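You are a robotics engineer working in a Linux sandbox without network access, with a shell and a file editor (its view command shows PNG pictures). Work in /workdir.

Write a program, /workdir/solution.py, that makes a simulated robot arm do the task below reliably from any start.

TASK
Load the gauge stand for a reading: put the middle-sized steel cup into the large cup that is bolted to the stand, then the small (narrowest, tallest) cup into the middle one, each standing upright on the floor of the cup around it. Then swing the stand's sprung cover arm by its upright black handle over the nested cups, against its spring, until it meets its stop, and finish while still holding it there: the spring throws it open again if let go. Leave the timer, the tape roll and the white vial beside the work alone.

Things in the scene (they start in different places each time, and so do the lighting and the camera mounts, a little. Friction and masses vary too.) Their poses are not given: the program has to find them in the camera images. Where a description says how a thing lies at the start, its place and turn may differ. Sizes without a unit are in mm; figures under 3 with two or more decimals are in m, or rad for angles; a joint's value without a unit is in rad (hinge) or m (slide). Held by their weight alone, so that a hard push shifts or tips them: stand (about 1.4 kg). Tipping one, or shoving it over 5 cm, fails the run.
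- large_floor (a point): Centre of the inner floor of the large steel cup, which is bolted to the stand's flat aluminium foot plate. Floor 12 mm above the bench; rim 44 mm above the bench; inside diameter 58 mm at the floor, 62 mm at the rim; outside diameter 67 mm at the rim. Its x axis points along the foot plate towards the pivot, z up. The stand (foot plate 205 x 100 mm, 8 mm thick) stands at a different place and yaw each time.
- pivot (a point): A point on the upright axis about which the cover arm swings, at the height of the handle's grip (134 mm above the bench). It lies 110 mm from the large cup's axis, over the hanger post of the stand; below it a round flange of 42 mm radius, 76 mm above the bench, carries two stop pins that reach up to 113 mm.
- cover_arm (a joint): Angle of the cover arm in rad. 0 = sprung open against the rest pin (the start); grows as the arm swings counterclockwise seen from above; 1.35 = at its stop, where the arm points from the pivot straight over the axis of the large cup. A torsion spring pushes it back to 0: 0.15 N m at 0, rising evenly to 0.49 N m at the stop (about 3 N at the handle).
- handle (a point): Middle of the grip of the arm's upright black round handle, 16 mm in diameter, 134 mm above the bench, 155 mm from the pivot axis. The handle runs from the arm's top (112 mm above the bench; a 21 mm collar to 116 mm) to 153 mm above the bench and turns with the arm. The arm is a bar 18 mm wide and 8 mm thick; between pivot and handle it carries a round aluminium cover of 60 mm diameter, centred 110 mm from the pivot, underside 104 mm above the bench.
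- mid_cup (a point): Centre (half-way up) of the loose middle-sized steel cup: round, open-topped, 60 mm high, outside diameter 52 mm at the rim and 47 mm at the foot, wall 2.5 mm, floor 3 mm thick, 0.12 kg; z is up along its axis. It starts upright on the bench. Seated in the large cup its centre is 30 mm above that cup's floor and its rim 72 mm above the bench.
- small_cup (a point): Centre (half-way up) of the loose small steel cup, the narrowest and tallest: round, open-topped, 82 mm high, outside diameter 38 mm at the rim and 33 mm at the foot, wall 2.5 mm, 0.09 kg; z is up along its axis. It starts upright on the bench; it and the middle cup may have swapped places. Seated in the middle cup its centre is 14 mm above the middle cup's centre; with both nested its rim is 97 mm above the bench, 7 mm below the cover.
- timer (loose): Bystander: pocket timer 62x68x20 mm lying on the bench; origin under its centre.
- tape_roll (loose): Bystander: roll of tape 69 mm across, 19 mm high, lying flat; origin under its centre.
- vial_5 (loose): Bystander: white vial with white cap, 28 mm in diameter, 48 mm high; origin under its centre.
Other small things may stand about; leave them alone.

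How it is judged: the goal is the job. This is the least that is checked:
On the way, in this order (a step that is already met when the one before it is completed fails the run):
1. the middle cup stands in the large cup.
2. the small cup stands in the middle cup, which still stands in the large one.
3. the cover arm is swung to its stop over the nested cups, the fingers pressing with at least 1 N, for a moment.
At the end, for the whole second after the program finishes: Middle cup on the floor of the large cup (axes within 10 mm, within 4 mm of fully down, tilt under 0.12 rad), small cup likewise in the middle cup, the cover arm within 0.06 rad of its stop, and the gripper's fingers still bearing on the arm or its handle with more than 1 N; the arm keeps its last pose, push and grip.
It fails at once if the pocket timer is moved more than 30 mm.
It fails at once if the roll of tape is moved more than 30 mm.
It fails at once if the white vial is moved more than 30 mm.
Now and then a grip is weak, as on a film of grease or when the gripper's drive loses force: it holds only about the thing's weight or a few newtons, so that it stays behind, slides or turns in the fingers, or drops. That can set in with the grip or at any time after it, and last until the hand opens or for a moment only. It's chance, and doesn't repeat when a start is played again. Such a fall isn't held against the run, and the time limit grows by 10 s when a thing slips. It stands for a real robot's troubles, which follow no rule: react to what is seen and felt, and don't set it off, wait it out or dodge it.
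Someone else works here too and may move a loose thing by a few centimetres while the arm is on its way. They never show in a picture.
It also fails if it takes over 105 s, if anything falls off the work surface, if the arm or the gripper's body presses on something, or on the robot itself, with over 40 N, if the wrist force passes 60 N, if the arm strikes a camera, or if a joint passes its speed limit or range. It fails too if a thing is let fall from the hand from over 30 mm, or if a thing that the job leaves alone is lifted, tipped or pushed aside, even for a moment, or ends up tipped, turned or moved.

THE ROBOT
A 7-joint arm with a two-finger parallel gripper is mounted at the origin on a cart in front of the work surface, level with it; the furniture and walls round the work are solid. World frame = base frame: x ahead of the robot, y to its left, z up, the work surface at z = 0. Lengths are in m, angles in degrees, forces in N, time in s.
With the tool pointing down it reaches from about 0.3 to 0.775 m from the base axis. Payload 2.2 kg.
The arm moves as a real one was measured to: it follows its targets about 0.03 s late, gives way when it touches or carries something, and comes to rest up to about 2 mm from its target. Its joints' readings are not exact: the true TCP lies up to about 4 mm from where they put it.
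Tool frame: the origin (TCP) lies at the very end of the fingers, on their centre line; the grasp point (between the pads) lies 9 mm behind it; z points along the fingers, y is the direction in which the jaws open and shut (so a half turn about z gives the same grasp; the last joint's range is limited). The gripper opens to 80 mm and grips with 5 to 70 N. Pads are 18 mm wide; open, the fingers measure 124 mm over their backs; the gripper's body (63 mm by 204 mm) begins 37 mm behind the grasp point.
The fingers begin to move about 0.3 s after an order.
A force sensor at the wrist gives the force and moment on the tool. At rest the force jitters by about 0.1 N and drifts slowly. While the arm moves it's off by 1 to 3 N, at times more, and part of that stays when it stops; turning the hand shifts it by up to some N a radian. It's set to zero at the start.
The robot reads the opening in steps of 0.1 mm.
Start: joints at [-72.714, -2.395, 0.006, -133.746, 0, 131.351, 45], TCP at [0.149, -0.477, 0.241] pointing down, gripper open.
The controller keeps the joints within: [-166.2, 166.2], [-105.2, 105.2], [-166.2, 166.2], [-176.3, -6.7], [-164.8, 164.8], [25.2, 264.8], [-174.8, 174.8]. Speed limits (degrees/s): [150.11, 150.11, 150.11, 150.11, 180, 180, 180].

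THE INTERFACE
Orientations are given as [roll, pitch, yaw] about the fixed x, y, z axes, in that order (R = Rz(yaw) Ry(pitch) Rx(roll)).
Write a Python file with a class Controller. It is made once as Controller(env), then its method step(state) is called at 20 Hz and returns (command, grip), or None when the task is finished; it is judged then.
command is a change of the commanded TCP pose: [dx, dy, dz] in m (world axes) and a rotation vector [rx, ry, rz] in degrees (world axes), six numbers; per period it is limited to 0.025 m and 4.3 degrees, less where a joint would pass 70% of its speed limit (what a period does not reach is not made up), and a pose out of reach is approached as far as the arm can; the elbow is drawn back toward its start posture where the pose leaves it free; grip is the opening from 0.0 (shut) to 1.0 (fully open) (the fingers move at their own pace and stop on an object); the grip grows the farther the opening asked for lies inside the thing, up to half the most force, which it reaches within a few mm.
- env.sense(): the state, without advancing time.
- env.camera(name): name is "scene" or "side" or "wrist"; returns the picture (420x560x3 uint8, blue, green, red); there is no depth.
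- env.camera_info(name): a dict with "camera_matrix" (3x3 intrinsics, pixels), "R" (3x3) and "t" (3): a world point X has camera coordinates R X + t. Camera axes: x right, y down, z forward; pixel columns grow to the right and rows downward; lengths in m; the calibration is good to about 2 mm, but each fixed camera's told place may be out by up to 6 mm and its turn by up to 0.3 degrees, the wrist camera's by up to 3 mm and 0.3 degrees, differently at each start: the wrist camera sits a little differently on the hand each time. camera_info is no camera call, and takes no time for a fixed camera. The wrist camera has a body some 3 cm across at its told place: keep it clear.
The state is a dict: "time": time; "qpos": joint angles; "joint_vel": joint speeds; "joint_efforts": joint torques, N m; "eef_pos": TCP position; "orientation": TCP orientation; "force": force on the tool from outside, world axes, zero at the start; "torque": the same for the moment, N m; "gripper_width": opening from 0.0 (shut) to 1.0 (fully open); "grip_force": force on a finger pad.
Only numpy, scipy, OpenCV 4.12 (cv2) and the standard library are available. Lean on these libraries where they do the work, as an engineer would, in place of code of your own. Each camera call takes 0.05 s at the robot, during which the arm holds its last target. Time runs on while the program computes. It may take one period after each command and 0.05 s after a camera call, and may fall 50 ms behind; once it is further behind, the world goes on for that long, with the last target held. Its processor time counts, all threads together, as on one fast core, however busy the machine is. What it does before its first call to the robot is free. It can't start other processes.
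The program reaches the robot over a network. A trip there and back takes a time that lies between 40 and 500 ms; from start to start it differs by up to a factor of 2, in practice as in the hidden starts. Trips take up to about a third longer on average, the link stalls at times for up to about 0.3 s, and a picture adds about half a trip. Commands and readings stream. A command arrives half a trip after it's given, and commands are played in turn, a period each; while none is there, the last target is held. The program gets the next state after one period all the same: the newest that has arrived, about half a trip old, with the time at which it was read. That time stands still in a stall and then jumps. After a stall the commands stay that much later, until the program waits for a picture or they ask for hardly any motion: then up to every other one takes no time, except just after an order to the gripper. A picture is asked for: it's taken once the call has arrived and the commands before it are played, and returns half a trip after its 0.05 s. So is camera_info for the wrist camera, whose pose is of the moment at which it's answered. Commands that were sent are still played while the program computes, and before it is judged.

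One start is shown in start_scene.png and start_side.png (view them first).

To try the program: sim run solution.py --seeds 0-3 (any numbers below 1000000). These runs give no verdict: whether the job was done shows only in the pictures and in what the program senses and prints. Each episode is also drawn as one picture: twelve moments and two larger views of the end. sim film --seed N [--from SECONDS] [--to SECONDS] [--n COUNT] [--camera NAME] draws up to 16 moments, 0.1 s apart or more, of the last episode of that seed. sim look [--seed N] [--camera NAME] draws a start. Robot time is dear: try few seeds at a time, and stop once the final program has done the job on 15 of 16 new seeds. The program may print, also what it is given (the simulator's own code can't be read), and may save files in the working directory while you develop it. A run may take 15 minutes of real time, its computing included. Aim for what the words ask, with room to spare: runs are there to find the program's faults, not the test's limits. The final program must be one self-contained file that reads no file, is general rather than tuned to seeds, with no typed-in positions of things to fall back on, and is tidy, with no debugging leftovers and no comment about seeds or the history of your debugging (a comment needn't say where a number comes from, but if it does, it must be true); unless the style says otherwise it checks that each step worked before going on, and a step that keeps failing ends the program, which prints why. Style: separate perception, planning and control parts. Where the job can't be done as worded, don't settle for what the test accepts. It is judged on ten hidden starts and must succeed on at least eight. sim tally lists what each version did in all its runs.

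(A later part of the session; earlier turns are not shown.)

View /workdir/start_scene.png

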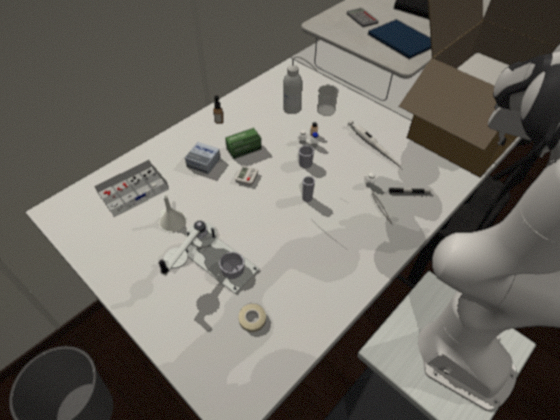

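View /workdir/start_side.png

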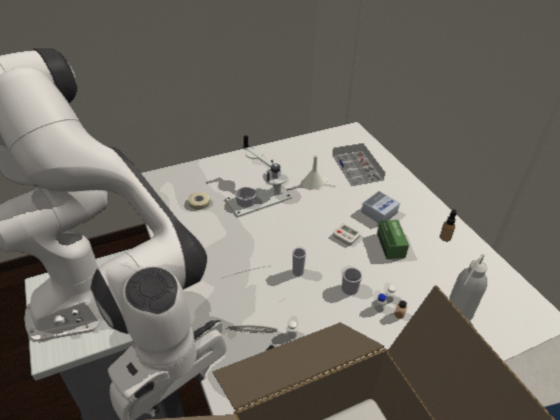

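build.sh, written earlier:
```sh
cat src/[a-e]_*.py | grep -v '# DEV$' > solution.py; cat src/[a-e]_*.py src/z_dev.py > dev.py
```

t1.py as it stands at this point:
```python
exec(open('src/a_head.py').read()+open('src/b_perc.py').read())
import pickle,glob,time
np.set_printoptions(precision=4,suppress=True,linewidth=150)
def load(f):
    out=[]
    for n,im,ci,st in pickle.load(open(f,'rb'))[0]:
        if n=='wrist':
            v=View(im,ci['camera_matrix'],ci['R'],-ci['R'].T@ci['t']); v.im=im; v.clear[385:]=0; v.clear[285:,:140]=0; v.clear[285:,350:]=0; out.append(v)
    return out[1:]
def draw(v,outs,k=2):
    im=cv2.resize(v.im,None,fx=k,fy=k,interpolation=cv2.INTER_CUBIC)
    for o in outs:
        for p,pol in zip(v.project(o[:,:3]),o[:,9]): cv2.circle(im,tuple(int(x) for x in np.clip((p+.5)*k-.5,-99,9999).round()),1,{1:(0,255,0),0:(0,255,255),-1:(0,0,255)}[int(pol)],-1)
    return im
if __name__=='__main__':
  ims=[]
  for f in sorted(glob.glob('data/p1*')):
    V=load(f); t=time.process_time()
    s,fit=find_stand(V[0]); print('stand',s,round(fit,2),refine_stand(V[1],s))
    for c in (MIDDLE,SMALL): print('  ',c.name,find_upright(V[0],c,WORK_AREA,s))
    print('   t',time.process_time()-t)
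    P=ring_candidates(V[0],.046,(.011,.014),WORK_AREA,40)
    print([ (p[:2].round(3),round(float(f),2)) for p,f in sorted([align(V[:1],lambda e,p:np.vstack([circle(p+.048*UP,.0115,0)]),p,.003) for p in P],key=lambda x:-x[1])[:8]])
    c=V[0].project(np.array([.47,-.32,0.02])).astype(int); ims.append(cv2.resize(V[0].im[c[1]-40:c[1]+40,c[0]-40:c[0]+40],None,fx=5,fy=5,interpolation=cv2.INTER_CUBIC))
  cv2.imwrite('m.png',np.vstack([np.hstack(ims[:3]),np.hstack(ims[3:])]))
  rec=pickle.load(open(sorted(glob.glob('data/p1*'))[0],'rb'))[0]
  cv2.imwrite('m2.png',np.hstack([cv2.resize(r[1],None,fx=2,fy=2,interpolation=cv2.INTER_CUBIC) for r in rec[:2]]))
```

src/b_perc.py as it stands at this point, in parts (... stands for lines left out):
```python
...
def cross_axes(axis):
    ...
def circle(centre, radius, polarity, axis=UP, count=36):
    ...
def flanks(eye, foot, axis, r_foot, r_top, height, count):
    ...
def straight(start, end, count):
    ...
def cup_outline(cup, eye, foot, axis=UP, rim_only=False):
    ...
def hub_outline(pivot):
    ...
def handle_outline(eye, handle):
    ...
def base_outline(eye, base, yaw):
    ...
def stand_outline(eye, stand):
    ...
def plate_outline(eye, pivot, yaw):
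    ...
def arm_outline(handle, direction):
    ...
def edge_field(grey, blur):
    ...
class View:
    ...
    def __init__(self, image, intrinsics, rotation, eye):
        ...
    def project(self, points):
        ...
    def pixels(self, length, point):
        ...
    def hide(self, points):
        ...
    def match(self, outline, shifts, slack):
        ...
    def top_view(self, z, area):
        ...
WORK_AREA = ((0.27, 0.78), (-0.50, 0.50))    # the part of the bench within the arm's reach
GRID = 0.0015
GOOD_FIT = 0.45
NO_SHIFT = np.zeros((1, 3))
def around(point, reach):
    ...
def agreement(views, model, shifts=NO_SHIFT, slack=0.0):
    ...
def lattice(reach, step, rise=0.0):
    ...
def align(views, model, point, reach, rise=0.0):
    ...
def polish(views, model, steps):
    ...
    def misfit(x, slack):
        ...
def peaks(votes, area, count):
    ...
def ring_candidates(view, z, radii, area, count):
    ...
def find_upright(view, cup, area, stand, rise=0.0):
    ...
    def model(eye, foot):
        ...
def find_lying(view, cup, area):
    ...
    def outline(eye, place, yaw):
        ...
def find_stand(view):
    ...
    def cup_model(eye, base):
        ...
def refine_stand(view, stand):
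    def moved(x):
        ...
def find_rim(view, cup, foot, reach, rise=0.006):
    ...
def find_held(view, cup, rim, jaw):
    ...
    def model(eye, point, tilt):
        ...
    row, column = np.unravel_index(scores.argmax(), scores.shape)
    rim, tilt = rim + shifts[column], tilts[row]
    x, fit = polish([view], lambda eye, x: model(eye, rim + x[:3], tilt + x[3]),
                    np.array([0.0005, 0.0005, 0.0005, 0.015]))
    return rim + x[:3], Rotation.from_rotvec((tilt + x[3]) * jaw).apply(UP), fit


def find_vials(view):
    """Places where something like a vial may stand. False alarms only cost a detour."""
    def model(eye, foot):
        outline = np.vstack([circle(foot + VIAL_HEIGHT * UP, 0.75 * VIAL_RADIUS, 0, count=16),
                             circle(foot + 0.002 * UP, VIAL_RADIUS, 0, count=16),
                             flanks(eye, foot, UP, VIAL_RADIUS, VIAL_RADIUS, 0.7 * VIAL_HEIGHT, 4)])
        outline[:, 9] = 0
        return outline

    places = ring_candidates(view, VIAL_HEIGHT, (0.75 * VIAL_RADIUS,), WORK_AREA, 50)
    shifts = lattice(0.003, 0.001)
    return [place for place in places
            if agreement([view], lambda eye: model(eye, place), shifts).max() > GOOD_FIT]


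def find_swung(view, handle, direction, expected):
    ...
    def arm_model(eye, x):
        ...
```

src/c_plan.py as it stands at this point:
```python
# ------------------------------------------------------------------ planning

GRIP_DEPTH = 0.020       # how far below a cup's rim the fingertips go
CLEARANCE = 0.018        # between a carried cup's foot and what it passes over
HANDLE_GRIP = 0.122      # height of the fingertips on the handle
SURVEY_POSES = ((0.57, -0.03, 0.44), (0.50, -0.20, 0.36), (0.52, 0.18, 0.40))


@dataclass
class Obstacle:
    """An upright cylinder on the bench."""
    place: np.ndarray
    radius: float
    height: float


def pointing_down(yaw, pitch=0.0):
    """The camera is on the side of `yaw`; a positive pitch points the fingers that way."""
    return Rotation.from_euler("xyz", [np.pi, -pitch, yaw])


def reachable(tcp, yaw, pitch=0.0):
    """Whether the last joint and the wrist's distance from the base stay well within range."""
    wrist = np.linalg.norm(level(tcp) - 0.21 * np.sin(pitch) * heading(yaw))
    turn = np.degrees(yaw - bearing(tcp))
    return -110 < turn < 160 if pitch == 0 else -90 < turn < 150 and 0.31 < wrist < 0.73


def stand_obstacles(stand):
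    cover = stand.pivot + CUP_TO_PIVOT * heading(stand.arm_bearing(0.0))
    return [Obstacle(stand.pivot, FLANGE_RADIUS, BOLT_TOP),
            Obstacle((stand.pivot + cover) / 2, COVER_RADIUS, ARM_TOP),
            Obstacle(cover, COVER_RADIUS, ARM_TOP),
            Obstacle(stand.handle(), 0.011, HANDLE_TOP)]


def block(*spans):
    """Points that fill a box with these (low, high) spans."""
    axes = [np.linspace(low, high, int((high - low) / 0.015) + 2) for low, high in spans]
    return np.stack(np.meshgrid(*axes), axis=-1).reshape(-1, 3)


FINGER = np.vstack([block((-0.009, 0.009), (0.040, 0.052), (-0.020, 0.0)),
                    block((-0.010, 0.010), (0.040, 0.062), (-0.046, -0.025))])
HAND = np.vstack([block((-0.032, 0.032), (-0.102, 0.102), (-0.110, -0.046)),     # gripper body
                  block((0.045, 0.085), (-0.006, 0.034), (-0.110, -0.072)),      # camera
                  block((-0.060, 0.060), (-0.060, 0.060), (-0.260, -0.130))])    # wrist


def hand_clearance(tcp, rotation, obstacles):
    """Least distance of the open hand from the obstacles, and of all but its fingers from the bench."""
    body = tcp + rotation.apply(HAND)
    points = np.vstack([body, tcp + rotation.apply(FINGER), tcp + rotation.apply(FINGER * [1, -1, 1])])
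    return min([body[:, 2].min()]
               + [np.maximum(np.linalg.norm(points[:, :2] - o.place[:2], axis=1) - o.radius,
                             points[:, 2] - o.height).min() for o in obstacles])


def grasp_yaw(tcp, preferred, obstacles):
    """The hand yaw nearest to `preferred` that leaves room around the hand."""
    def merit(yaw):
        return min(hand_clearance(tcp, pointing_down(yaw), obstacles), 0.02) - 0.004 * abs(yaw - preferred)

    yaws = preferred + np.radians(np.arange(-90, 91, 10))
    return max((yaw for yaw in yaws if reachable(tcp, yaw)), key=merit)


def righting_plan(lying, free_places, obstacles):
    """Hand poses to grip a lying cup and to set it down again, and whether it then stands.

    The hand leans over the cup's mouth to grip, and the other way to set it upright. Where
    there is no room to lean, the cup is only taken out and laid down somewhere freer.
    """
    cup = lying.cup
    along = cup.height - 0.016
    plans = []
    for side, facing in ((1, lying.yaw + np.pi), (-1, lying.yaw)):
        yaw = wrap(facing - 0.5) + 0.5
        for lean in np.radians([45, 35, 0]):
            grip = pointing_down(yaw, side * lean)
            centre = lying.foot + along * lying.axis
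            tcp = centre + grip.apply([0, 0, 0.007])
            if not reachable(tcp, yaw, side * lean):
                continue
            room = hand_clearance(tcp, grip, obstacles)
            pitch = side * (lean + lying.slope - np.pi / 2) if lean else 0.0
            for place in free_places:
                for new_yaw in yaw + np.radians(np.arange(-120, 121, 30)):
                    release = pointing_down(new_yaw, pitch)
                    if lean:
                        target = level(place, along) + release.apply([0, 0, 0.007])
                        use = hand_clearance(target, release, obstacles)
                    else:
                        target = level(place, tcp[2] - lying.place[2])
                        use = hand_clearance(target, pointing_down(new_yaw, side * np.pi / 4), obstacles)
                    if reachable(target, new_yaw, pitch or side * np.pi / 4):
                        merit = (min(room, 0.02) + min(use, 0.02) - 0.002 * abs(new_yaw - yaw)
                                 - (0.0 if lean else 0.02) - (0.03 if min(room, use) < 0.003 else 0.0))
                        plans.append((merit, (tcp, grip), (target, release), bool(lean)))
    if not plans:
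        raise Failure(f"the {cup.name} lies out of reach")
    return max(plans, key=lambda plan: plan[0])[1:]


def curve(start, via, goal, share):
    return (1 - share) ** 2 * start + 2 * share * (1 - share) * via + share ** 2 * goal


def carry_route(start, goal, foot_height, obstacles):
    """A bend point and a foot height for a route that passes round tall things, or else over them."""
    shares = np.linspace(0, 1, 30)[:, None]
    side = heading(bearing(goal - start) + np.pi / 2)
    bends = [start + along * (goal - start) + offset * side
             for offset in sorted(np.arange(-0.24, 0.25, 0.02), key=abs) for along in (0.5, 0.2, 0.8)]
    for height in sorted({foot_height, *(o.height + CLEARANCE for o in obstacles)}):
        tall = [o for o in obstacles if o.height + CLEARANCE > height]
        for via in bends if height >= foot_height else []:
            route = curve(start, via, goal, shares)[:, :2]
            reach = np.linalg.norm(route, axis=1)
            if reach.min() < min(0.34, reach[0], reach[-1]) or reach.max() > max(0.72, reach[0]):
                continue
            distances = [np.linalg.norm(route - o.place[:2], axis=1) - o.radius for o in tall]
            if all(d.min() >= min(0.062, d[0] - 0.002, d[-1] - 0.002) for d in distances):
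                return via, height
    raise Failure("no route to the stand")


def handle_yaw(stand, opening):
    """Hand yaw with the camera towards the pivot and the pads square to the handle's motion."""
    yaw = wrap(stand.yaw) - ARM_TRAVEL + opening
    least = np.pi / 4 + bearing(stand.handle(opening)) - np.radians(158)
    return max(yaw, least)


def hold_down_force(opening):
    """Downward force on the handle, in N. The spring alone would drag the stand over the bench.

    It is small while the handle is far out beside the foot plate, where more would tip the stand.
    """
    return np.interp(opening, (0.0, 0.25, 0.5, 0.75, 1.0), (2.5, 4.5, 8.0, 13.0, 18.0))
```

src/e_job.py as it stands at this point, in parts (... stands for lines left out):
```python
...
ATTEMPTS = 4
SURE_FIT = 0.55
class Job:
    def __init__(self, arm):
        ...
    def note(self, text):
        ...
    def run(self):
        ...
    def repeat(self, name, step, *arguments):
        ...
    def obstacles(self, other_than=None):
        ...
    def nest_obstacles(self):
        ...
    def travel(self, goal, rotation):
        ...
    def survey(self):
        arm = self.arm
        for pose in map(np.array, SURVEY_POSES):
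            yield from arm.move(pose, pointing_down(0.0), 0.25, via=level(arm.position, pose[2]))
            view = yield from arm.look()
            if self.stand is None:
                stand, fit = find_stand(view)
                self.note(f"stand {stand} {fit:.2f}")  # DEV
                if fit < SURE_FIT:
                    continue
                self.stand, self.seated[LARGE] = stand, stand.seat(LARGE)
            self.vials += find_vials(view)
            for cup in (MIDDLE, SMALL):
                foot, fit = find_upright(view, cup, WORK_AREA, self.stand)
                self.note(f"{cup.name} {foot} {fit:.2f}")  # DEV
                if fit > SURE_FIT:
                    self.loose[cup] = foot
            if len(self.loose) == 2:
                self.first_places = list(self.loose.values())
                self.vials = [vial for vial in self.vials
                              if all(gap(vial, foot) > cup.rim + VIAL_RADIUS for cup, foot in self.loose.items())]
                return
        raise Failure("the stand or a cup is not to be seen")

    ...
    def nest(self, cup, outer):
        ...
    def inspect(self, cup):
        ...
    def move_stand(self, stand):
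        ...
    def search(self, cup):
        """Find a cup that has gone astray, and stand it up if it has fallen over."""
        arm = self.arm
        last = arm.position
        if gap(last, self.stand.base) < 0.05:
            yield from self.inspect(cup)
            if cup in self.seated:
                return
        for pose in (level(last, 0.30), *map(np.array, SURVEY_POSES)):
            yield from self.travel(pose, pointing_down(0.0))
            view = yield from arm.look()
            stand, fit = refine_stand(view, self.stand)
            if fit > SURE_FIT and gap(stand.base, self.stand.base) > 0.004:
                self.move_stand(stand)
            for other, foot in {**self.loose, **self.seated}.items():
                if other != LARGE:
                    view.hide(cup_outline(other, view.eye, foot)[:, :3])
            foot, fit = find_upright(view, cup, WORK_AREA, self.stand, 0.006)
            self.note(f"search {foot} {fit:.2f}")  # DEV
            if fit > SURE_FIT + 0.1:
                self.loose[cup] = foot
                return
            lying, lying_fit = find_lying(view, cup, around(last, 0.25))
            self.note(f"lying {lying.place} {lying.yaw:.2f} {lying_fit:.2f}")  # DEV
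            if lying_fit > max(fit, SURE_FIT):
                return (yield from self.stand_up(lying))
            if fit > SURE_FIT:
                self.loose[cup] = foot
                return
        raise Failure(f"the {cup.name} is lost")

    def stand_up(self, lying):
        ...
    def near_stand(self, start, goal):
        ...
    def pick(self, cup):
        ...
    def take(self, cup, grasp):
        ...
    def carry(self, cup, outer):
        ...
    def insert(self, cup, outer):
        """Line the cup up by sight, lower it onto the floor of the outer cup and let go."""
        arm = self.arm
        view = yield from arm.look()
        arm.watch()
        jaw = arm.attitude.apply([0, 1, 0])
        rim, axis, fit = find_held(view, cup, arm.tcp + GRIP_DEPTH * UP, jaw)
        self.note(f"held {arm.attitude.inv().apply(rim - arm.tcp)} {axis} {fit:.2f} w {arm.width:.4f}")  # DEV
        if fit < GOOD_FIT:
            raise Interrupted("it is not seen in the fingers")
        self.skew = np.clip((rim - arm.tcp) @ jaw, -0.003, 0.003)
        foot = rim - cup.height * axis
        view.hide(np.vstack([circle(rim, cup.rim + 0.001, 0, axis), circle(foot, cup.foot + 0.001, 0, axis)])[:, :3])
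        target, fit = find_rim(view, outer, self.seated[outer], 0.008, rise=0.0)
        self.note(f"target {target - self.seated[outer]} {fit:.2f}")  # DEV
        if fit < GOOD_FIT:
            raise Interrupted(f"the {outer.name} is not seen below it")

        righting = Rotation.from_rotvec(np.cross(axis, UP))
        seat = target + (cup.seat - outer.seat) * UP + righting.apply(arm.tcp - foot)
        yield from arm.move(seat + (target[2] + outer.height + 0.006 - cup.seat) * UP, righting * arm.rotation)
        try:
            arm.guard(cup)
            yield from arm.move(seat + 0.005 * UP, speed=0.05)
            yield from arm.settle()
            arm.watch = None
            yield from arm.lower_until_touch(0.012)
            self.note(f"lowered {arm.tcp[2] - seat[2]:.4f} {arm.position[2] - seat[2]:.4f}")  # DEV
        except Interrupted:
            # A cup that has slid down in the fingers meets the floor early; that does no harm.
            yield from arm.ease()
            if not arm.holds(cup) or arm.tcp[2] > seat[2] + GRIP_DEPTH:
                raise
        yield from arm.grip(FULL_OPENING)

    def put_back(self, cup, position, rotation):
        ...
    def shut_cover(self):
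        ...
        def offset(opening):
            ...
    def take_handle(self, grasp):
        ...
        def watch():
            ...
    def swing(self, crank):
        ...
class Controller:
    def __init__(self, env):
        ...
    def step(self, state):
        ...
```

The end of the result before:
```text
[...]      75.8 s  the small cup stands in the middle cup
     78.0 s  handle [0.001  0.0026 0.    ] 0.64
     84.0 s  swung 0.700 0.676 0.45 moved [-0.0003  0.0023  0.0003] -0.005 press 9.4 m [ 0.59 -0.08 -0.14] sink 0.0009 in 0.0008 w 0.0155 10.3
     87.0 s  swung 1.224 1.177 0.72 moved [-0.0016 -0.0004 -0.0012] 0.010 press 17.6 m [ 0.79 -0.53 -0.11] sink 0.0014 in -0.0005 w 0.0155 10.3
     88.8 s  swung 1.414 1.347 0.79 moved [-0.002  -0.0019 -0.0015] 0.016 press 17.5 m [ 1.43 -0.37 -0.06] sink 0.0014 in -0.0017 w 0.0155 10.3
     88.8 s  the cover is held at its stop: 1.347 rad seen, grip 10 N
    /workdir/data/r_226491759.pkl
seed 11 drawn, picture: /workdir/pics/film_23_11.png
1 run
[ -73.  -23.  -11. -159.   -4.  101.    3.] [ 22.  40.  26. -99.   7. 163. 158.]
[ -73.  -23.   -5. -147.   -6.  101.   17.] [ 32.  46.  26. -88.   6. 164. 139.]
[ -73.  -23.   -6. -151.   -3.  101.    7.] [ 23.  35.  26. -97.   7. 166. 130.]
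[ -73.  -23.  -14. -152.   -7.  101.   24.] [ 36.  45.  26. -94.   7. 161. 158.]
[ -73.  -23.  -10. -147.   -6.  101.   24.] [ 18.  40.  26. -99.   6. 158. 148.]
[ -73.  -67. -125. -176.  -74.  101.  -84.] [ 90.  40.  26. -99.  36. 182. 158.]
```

```bash
cd /workdir; sim film --seed 11 --from 9 --to 48 --n 16 --camera side; cat > t7.py <<'E'
exec(open('lib.py').read())
ims=[]
for f in sorted(glob.glob('data/r_22[56]*'))[-9:]:
    V,L=load(f); v=V[0]
    ims.append(draw(v,[circle(p+z*UP,.014,1,count=16) for p in find_vials(v) for z in (0,.048)],1.2))
tile(ims,3)
E
python3 t7.py
```

View /workdir/m.png

```text
picture: /workdir/pics/part_1_11.png
```

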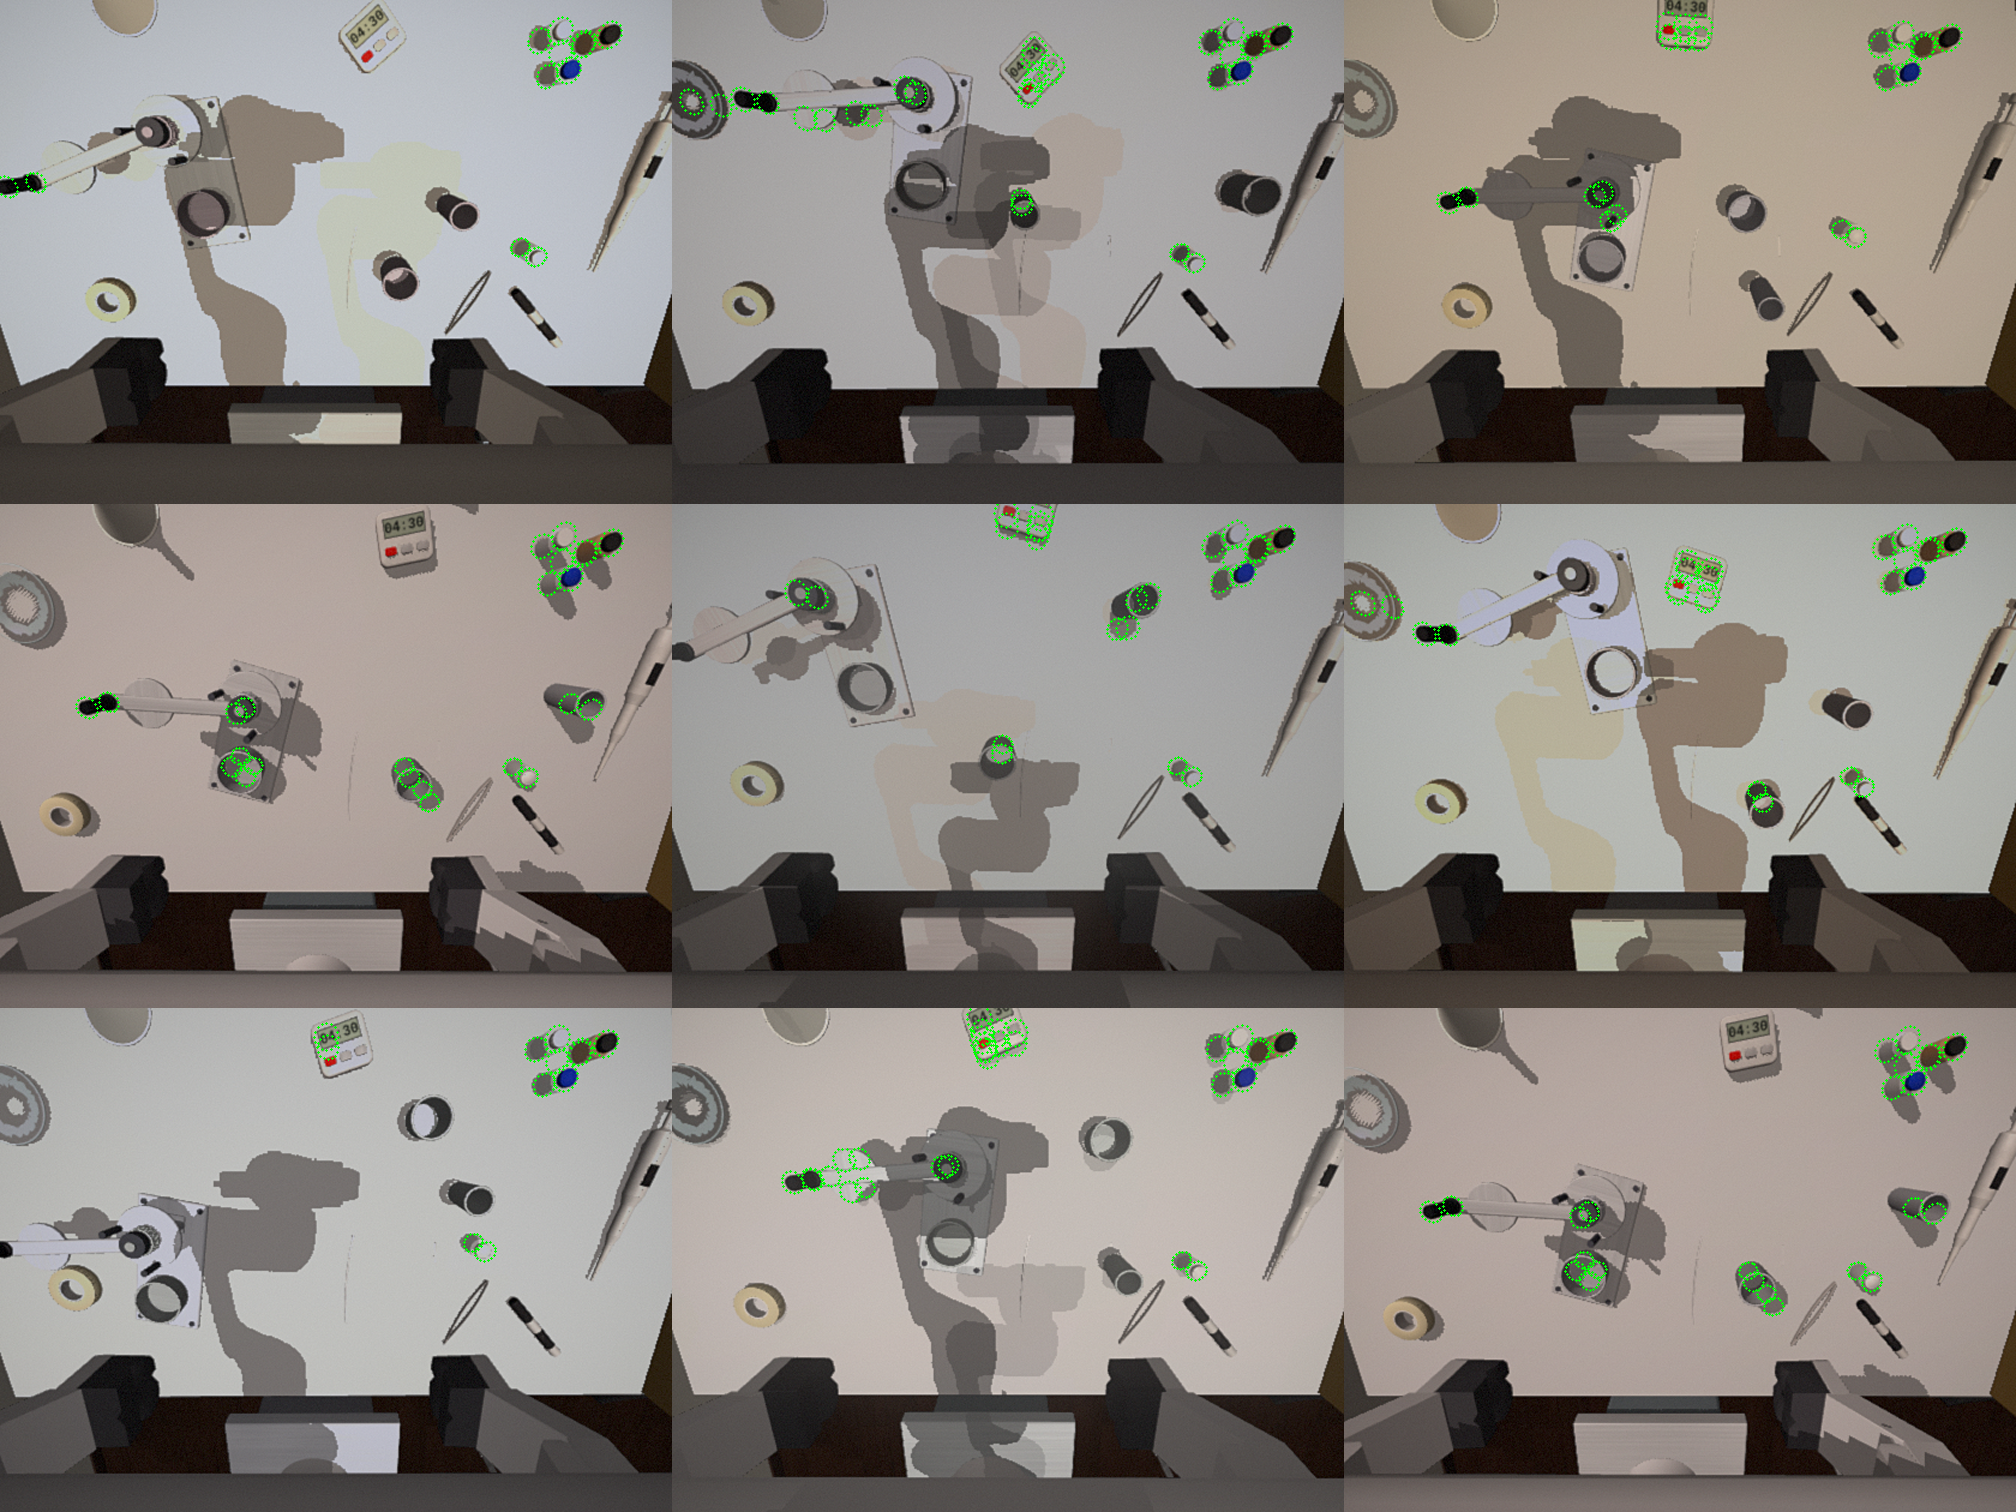

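View /workdir/pics/part_1_11.png

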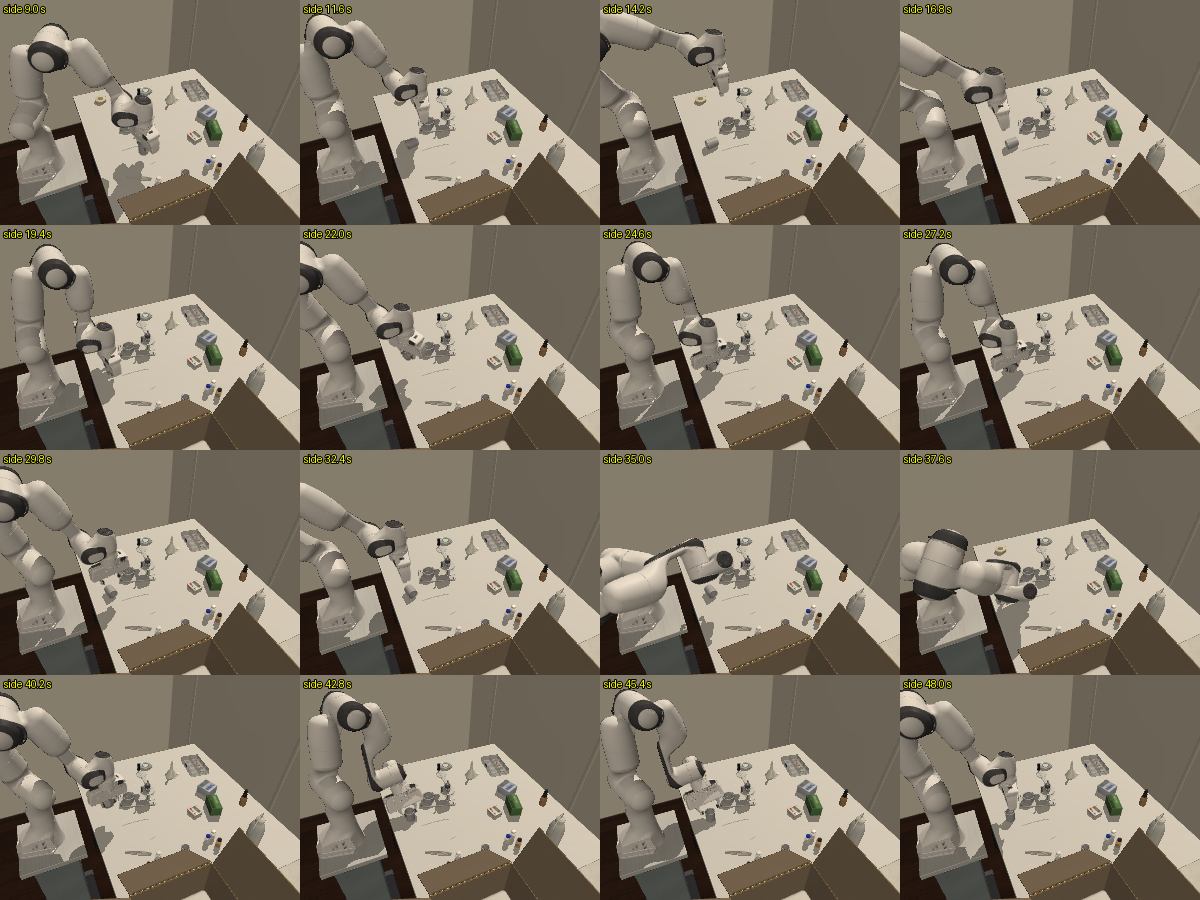

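```bash
cd /workdir; cat > ed.py <<'E'
def sub(f,*pairs):
    p=open(f).read()
    for a,b in pairs:
        assert a in p,a
        p=p.replace(a,b)
    open(f,'w').write(p)
def between(f,a,b,new):
    p=open(f).read(); i=p.index(a); j=p.index(b,i); open(f,'w').write(p[:i]+new+p[j:])
E
python3 - <<'E'
from ed import *
sub('src/b_perc.py',('''def find_vials(view):
    """Places where something like a vial may stand. False alarms only cost a detour."""
''','''def hide_cup(view, cup, foot, axis=UP):
    ends = (circle(foot, cup.foot + 0.002, 0, axis), circle(foot + cup.height * axis, cup.rim + 0.002, 0, axis))
    view.hide(np.vstack(ends)[:, :3])


def find_vials(view, stand, cups):
    """Places where something like a vial may stand, apart from the stand and the `cups`."""
'''),
('''    places = ring_candidates(view, VIAL_HEIGHT''','''    for cup, foot in cups.items():
        hide_cup(view, cup, foot)
    view.hide(stand_outline(view.eye, stand)[:, :3])
    places = ring_candidates(view, VIAL_HEIGHT'''))
between('src/c_plan.py','def reachable','def stand_obstacles','''def reachable(tcp, yaw, pitch=0.0):
    """Whether the last joint stays in range and, for a leaning hand, the arm neither folds nor stretches."""
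    turn = np.degrees(yaw - bearing(tcp))
    if pitch == 0:
        return -110 < turn < 160
    wrist = np.linalg.norm(level(tcp) - 0.21 * np.sin(pitch) * heading(yaw))
    return -90 < turn < 150 and 0.40 < wrist < 0.73


''')
sub('src/c_plan.py',("np.arange(-0.24, 0.25, 0.02)","np.arange(-0.20, 0.21, 0.02)"),
("min(0.34, reach[0], reach[-1]) or reach.max() > max(0.72, reach[0])","min(0.39, reach[0], reach[-1]) - 0.01 or reach.max() > max(0.70, reach[0]) + 0.01"))
between('src/e_job.py','            self.vials += find_vials','        raise Failure("the stand or a cup','''            for cup in (MIDDLE, SMALL):
                foot, fit = find_upright(view, cup, WORK_AREA, self.stand)
                self.note(f"{cup.name} {foot} {fit:.2f}")  # DEV
                if fit > SURE_FIT:
                    self.loose[cup] = foot
            if len(self.loose) == 2:
                self.first_places = list(self.loose.values())
                self.vials = find_vials(view, self.stand, self.loose)
                return
''')
sub('src/e_job.py',("view.hide(cup_outline(other, view.eye, foot)[:, :3])","hide_cup(view, other, foot)"),
("view.hide(np.vstack([circle(rim, cup.rim + 0.001, 0, axis), circle(foot, cup.foot + 0.001, 0, axis)])[:, :3])","hide_cup(view, cup, foot, axis)"))
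E
sh build.sh
cat >> src/z_dev.py <<'E'
            if r is None:
                Q = np.array([s['qpos'] for s, p, o in _log]); print('q', Q.min(0).round(), Q.max(0).round())
E
python3 - <<'E'
p=open('/workdir/src/z_dev.py').read()
p=p.replace("        return r\n","")+"        return r\n"
open('/workdir/src/z_dev.py','w').write(p)
E
sh build.sh
(cat dev.py; echo "WHICH,DIST='small cup',.16"; cat drop_tail.py) > e1.py; (cat dev.py; echo "WHICH,DIST='small cup',.07"; cat drop_tail.py) > e2.py; (cat dev.py; echo "WHICH,DIST='middle cup',.09"; cat drop_tail.py) > e3.py
F="grep -v -e stands.in -e drawn -e Stand( -e swung -e target -e held.\[ -e lowered"
sim run e1.py --seeds 14 | $F;  sim run e2.py --seeds 15 | $F; sim run e3.py --seeds 16 | $F
```

```text
seed 14: ran (87.28 s, 3.63 s of it while the program computed)
  peaks (forces smoothed over 0.04 s; joint_speed as a share of its limit): {'wrist_N': 18.87, 'joint_speed': 0.6}
  printed:
      3.4 s  middle cup [ 0.5771 -0.0526  0.    ] 0.63
      3.4 s  small cup [ 0.663  -0.1449  0.    ] 0.82
      6.1 s  hover middle cup yaw 0.04 [ 0.5742 -0.0545  0.0024] 0.86
      8.1 s  gripped 0.0504 35.0
     17.6 s  seated [ 0.001   0.0006 -0.0008] 0.72
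     20.1 s  hover small cup yaw 0.39 [ 0.6601 -0.148   0.0016] 0.91
     22.5 s  gripped 0.0360 35.0
     28.0 s  small cup: it slipped out of the fingers
     29.0 s  seated [0.0078 0.001  0.007 ] 0.41
     30.3 s  search [ 0.4562  0.0266 -0.0056] 0.29
     30.3 s  lying [ 0.415   0.0106 -0.0038] 3.00 1.00
     30.3 s  the small cup has fallen over
     32.8 s  lying [ 0.414   0.0089 -0.0015] 3.00 1.01
     32.8 s  plan [0.3892 0.0123 0.0101] [180.       0.      -7.9915] [ 0.5771 -0.0526  0.0115] [180.       0.      -7.9915] False
     36.7 s  gripped 0.0351 35.0
     45.7 s  lying [ 0.6003 -0.0565 -0.0008] 3.00 1.00
     45.7 s  plan [ 0.5805 -0.0537  0.0127] [180.    -45.     -8.072] [ 0.5753 -0.0482  0.0609] [180.      43.2537 -68.072 ] True
     50.2 s  gripped 0.0352 34.9
     60.8 s  hover small cup yaw 0.21 [ 0.5764 -0.0575  0.0008] 0.90
     63.0 s  gripped 0.0361 35.0
     73.2 s  seated [ 0.      0.0024 -0.001 ] 0.84
     75.5 s  handle [-0.0014  0.0014  0.    ] 0.68
     85.8 s  the cover is held at its stop: 1.355 rad seen, grip 10 N
    /workdir/data/r_226757287.pkl
    q [ -73.  -23.  -14. -160.   -8.  101.    8.] [ 34.  47.  26. -97.  28. 225. 144.]
1 run
seed 15: ran (88.4 s, 7.09 s of it while the program computed)
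  peaks (forces smoothed over 0.04 s; joint_speed as a share of its limit): {'wrist_N': 19.28, 'joint_speed': 0.71}
  printed:
      3.4 s  middle cup [ 0.4104 -0.1684  0.    ] 0.76
      3.4 s  small cup [ 0.5619 -0.2229  0.    ] 0.80
      6.4 s  hover middle cup yaw -0.28 [ 0.4091 -0.1714  0.0014] 0.87
      8.7 s  gripped 0.0495 35.0
     17.8 s  seated [ 0.001   0.     -0.0024] 0.79
     20.1 s  hover small cup yaw -0.28 [ 0.5615 -0.225   0.0028] 0.95
     22.2 s  gripped 0.0355 34.9
     27.6 s  small cup: it slipped out of the fingers
     28.6 s  seated [ 0.0074 -0.003   0.0062] 0.43
     29.8 s  search [ 0.5046  0.1293 -0.002 ] 0.24
     29.8 s  lying [ 0.4825  0.225  -0.0002] 1.24 0.82
     29.8 s  the small cup has fallen over
     32.4 s  lying [0.4824 0.2242 0.0027] 4.44 0.93
     32.4 s  plan [0.4767 0.204  0.0155] [180.     -35.      74.4536] [ 0.4089 -0.1738  0.0618] [180.      53.2537  74.4536] True
     37.8 s  small cup: the hand met something
     40.4 s  search [ 0.4092  0.2379 -0.008 ] 0.33
     40.4 s  lying [0.4819 0.2256 0.0019] 4.44 0.97
     40.4 s  the small cup has fallen over
     44.1 s  lying [0.4821 0.2249 0.0033] 4.44 0.90
     44.1 s  plan [0.4764 0.2048 0.0161] [180.     -35.      74.3102] [ 0.4089 -0.1738  0.0618] [180.      53.2537  74.3102] True
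     49.7 s  gripped 0.0351 34.2
     62.5 s  hover small cup yaw -0.37 [ 0.4108 -0.1712  0.0012] 0.94
     64.6 s  gripped 0.0358 34.8
     74.3 s  seated [ 0.     0.002 -0.003] 0.86
     76.7 s  handle [ 0.0004 -0.0036  0.    ] 0.62
     86.9 s  the cover is held at its stop: 1.358 rad seen, grip 11 N
    /workdir/data/r_226967530.pkl
    q [ -73.  -23.  -18. -149.  -62.  101.  -99.] [ 24.  32.  26. -99.  92. 165. 157.]
1 run
seed 16: ran (81.02 s, 3.62 s of it while the program computed)
  peaks (forces smoothed over 0.04 s; joint_speed as a share of its limit): {'wrist_N': 19.17, 'joint_speed': 0.73}; upsets: ['cup_mid was moved 20 mm at 4.9 s']
  printed:
      3.4 s  middle cup [ 0.6296 -0.1886  0.    ] 0.72
      3.4 s  small cup [ 0.5691 -0.034   0.    ] 0.77
      6.2 s  hover middle cup yaw -0.09 [ 0.6481 -0.193   0.0056] 0.92
      7.4 s  hover middle cup yaw -0.09 [ 0.6481 -0.1931  0.0038] 0.91
      9.6 s  gripped 0.0510 34.9
     16.6 s  middle cup: it slipped out of the fingers
     17.9 s  seated [ 0.0118 -0.0028  0.0066] 0.45
     19.2 s  search [0.4325 0.3272 0.006 ] 0.35
     19.2 s  lying [0.4539 0.1143 0.0006] 4.98 0.96
     19.2 s  the middle cup has fallen over
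     21.7 s  lying [0.4539 0.1124 0.0012] 4.97 1.02
     21.7 s  plan [0.4564 0.1027 0.0208] [180.      35.     -75.3038] [ 0.635  -0.1872  0.0397] [180.     -52.6141  14.6962] True
     27.0 s  gripped 0.0505 35.0
     38.0 s  hover middle cup yaw -0.09 [ 0.622  -0.1691  0.0018] 0.89
     39.1 s  hover middle cup yaw -0.09 [ 0.6231 -0.1686  0.0036] 0.92
     41.1 s  gripped 0.0505 34.9
     52.4 s  seated [ 0.001  0.001 -0.002] 0.71
     54.5 s  hover small cup yaw -0.10 [ 0.5664 -0.0354  0.0028] 0.92
     56.6 s  gripped 0.0360 34.0
     66.9 s  seated [-0.0026  0.001  -0.0028] 0.79
     69.0 s  handle [0.0006 0.0006 0.    ] 0.61
     79.3 s  the cover is held at its stop: 1.357 rad seen, grip 11 N
    /workdir/data/r_227196358.pkl
    q [ -73.  -23.  -25. -150.   -6.  101.  -97.] [ 38.  44.  28. -96. 121. 173. 164.]
1 run
```

```bash
cd /workdir; sim film --seed 15 --from 34 --to 38.5 --n 12 --camera side; sim film --seed 16 --from 30 --to 37.5 --n 16 --camera wrist; python3 -c "
exec(open('lib.py').read())
for f,a,b in (('data/r_226967530.pkl',35,38),('data/r_227196358.pkl',31,36)):
  V,L=load(f)
  for s,p,o in L[::3]:
    if a<s['time']<b: print(round(s['time'],2),s['eef_pos'],p,s['orientation'].round(),s['qpos'].round(),s['force'].round(1),round(s['gripper_width']*80,1))
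"
```

```text
picture: /workdir/pics/part_2_15.png
picture: /workdir/pics/part_3_16.png
35.1 [0.4726 0.204  0.1727] [0.4767 0.204  0.1108] [-178.  -34.   71.] [  15.    4.    5. -141.   66.  151.  -64.] [-1.6 -2.3  1.1] 80.0
35.17 [0.4724 0.2036 0.1568] [0.4767 0.204  0.0851] [-178.  -34.   71.] [  15.    6.    5. -141.   68.  152.  -66.] [-1.9 -2.4  0.1] 80.0
35.41 [0.4724 0.2048 0.1037] [0.4767 0.204  0.0755] [-178.  -33.   71.] [  15.   15.    6. -138.   78.  155.  -77.] [-1.7 -1.1 -1. ] 80.0
35.56 [0.4731 0.2046 0.0796] [0.4767 0.204  0.0744] [-178.  -33.   71.] [  14.   19.    7. -136.   82.  156.  -82.] [-1.7 -1.4 -1.2] 80.0
35.71 [0.4739 0.2044 0.0743] [0.4767 0.204  0.0703] [-179.  -34.   71.] [  14.   20.    7. -136.   84.  156.  -84.] [-3.9 -2.8  1.2] 80.0
35.85 [0.4738 0.2051 0.0747] [0.4767 0.204  0.0616] [-179.  -34.   71.] [  14.   20.    8. -136.   84.  156.  -84.] [-3.5 -2.3  1.9] 80.0
36.01 [0.4734 0.205  0.0722] [0.4767 0.204  0.0532] [-179.  -34.   71.] [  14.   20.    8. -136.   84.  157.  -85.] [-6.1 -1.9  9.1] 80.0
36.16 [0.4723 0.2052 0.0612] [0.4765 0.2043 0.0532] [-179.  -34.   71.] [  14.   22.    8. -135.   86.  157.  -87.] [-3.3 -1.1  0.7] 80.0
36.67 [0.4747 0.2057 0.0531] [0.4749 0.2059 0.0532] [-179.  -34.   71.] [  13.   23.    8. -134.   87.  157.  -88.] [-2.4 -1.8 -0.1] 80.0
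36.83 [0.4739 0.2069 0.053 ] [0.4749 0.2059 0.0532] [-179.  -34.   71.] [  13.   23.    9. -134.   87.  157.  -88.] [-2.1 -1.8 -0.2] 80.0
36.97 [0.4732 0.2077 0.0529] [0.4749 0.2059 0.0532] [-179.  -34.   71.] [  13.   23.    9. -134.   88.  157.  -88.] [-2.  -1.9 -0.1] 80.0
37.12 [0.4733 0.2075 0.0528] [0.4749 0.2059 0.0532] [-179.  -34.   71.] [  13.   23.    9. -134.   88.  157.  -88.] [-1.7 -1.8 -0.1] 80.0
37.38 [0.4733 0.2075 0.0528] [0.4749 0.2059 0.0532] [-179.  -34.   71.] [  13.   23.    9. -134.   88.  157.  -88.] [-1.6 -1.9 -0.1] 80.0
37.53 [0.4733 0.2074 0.0528] [0.4752 0.2056 0.0574] [-179.  -34.   71.] [  13.   23.    9. -134.   88.  157.  -88.] [-1.5 -1.7 -0. ] 80.0
37.68 [0.4737 0.2074 0.0535] [0.4764 0.2044 0.0713] [-179.  -34.   71.] [  13.   23.    9. -134.   88.  157.  -88.] [-1.7 -1.9 -1.1] 80.0
37.84 [0.4762 0.2065 0.0667] [0.4767 0.204  0.0764] [-179.  -34.   71.] [  13.   21.    9. -135.   85.  157.  -86.] [-1.6 -2.4 -0.9] 80.0
37.98 [0.4758 0.2064 0.0786] [0.4767 0.204  0.0877] [-179.  -34.   71.] [  13.   19.    9. -136.   84.  157.  -84.] [-1.8 -2.   1.1] 80.0
31.11 [ 0.6224 -0.1688  0.1141] [ 0.635  -0.1872  0.0851] [-173.  -48.    6.] [ -31.   29.   17. -116.  110.  163.  -88.] [2.8 1.7 0.5] 50.5
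31.26 [ 0.6224 -0.1685  0.0913] [ 0.635  -0.1872  0.0656] [-173.  -48.    6.] [ -30.   32.   15. -115.  113.  161.  -91.] [2.4 1.7 1.5] 50.5
31.41 [ 0.6225 -0.1687  0.0699] [ 0.635  -0.1872  0.0524] [-173.  -48.    6.] [ -28.   35.   13. -114.  116.  160.  -95.] [2.  2.6 1.5] 50.5
31.55 [ 0.6228 -0.1688  0.055 ] [ 0.635  -0.1872  0.0477] [-173.  -48.    6.] [ -27.   36.   11. -113.  118.  159.  -96.] [ 2.   2.3 -0.1] 50.5
31.71 [ 0.6233 -0.1688  0.0471] [ 0.635  -0.1872  0.0477] [-174.  -48.    6.] [ -26.   37.   10. -112.  119.  158.  -97.] [1.9 2.3 0.4] 50.5
31.99 [ 0.6242 -0.169   0.047 ] [ 0.635  -0.1872  0.047 ] [-174.  -48.    6.] [ -24.   37.    8. -112.  119.  158.  -97.] [2.1 1.7 1.2] 50.5
32.14 [ 0.6243 -0.1697  0.0468] [ 0.635  -0.1872  0.0462] [-174.  -48.    6.] [ -24.   37.    8. -112.  119.  157.  -97.] [1.9 1.8 1. ] 50.5
32.27 [ 0.6246 -0.1695  0.0465] [ 0.635  -0.1872  0.0455] [-174.  -48.    6.] [ -23.   37.    7. -112.  120.  157.  -97.] [2.2 1.7 1.2] 50.5
32.43 [ 0.6245 -0.1692  0.0459] [ 0.635  -0.1872  0.0447] [-174.  -48.    6.] [ -22.   37.    6. -112.  120.  157.  -96.] [1.9 2.2 0.9] 50.5
32.59 [ 0.6244 -0.1695  0.0454] [ 0.635  -0.1872  0.044 ] [-174.  -48.    6.] [ -22.   37.    6. -112.  120.  156.  -96.] [1.9 1.9 1. ] 50.5
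32.74 [ 0.6244 -0.1693  0.0446] [ 0.635  -0.1872  0.0432] [-174.  -48.    6.] [ -21.   37.    5. -112.  120.  156.  -96.] [2.1 2.1 1.2] 50.5
32.89 [ 0.6243 -0.1693  0.0439] [ 0.635  -0.1872  0.0425] [-174.  -48.    6.] [ -21.   38.    4. -112.  120.  156.  -96.] [1.8 1.8 1.2] 50.5
33.04 [ 0.6243 -0.1693  0.0431] [ 0.635  -0.1872  0.0417] [-174.  -48.    6.] [ -20.   38.    4. -112.  120.  156.  -96.] [1.9 1.9 1.3] 50.5
33.19 [ 0.6243 -0.1693  0.0423] [ 0.635  -0.1872  0.041 ] [-174.  -48.    6.] [ -20.   38.    4. -112.  120.  155.  -96.] [2.  2.  1.1] 50.5
33.34 [ 0.6242 -0.1693  0.0416] [ 0.635  -0.1872  0.0402] [-174.  -48.    6.] [ -19.   38.    3. -112.  120.  155.  -96.] [2.  1.6 1. ] 50.5
33.49 [ 0.6241 -0.1692  0.0408] [ 0.635  -0.1872  0.0395] [-174.  -48.    6.] [ -19.   38.    3. -112.  120.  155.  -96.] [1.7 1.7 1.5] 50.5
33.64 [ 0.6243 -0.1693  0.0407] [ 0.635  -0.1872  0.0387] [-174.  -48.    6.] [ -19.   38.    2. -112.  121.  155.  -96.] [1.6 1.7 2.4] 50.5
33.79 [ 0.6245 -0.1693  0.0406] [ 0.635  -0.1872  0.038 ] [-174.  -48.    6.] [ -18.   38.    2. -112.  121.  155.  -95.] [1.3 1.8 3.5] 50.5
33.94 [ 0.6246 -0.1694  0.0406] [ 0.635  -0.1872  0.038 ] [-174.  -48.    6.] [ -18.   38.    2. -112.  121.  154.  -95.] [0.8 2.2 4.9] 50.5
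34.23 [ 0.6248 -0.1694  0.0405] [ 0.635  -0.1872  0.038 ] [-174.  -48.    6.] [ -18.   38.    1. -112.  121.  154.  -95.] [0.8 2.  5.4] 50.5
34.38 [ 0.6249 -0.1695  0.0405] [ 0.635  -0.1872  0.038 ] [-174.  -48.    6.] [ -18.   38.    1. -112.  121.  154.  -95.] [1.3 2.1 5.1] 50.5
34.52 [ 0.625  -0.1694  0.0405] [ 0.635  -0.1872  0.038 ] [-174.  -48.    6.] [ -18.   38.    1. -112.  121.  154.  -95.] [1.  2.1 5.3] 50.5
34.8 [ 0.6242 -0.1692  0.0383] [ 0.635  -0.1872  0.038 ] [-174.  -48.    6.] [ -17.   38.    1. -112.  121.  154.  -95.] [2.1 1.9 2.3] 72.6
34.9 [ 0.6242 -0.1693  0.0383] [ 0.635  -0.1872  0.038 ] [-174.  -48.    6.] [ -17.   38.    1. -112.  121.  154.  -95.] [1.8 2.1 2.1] 79.0
35.1 [ 0.6243 -0.1692  0.0383] [ 0.635  -0.1872  0.038 ] [-174.  -48.    6.] [ -17.   38.    1. -112.  121.  154.  -95.] [1.9 1.9 2. ] 80.0
35.25 [ 0.6244 -0.1693  0.0384] [ 0.635  -0.1872  0.0428] [-174.  -48.    6.] [ -17.   38.    1. -112.  121.  154.  -95.] [1.8 1.8 2.5] 80.0
35.4 [ 0.6244 -0.1693  0.0384] [ 0.635  -0.1872  0.066 ] [-174.  -48.    6.] [ -17.   38.    0. -112.  121.  154.  -95.] [1.9 1.7 2.2] 80.0
35.55 [ 0.626  -0.1696  0.0439] [ 0.635  -0.1872  0.0999] [-174.  -48.    6.] [ -17.   38.    0. -112.  121.  154.  -94.] [1.8 1.5 0.7] 80.0
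35.69 [ 0.627  -0.1712  0.0708] [ 0.635  -0.1872  0.1315] [-174.  -49.    6.] [ -17.   34.    0. -114.  118.  155.  -91.] [1.5 1.5 1. ] 80.0
35.85 [ 0.6271 -0.1702  0.1114] [ 0.635  -0.1872  0.1488] [-174.  -49.    6.] [ -17.   29.    1. -116.  113.  157.  -86.] [2.7 2.  3. ] 80.0
```

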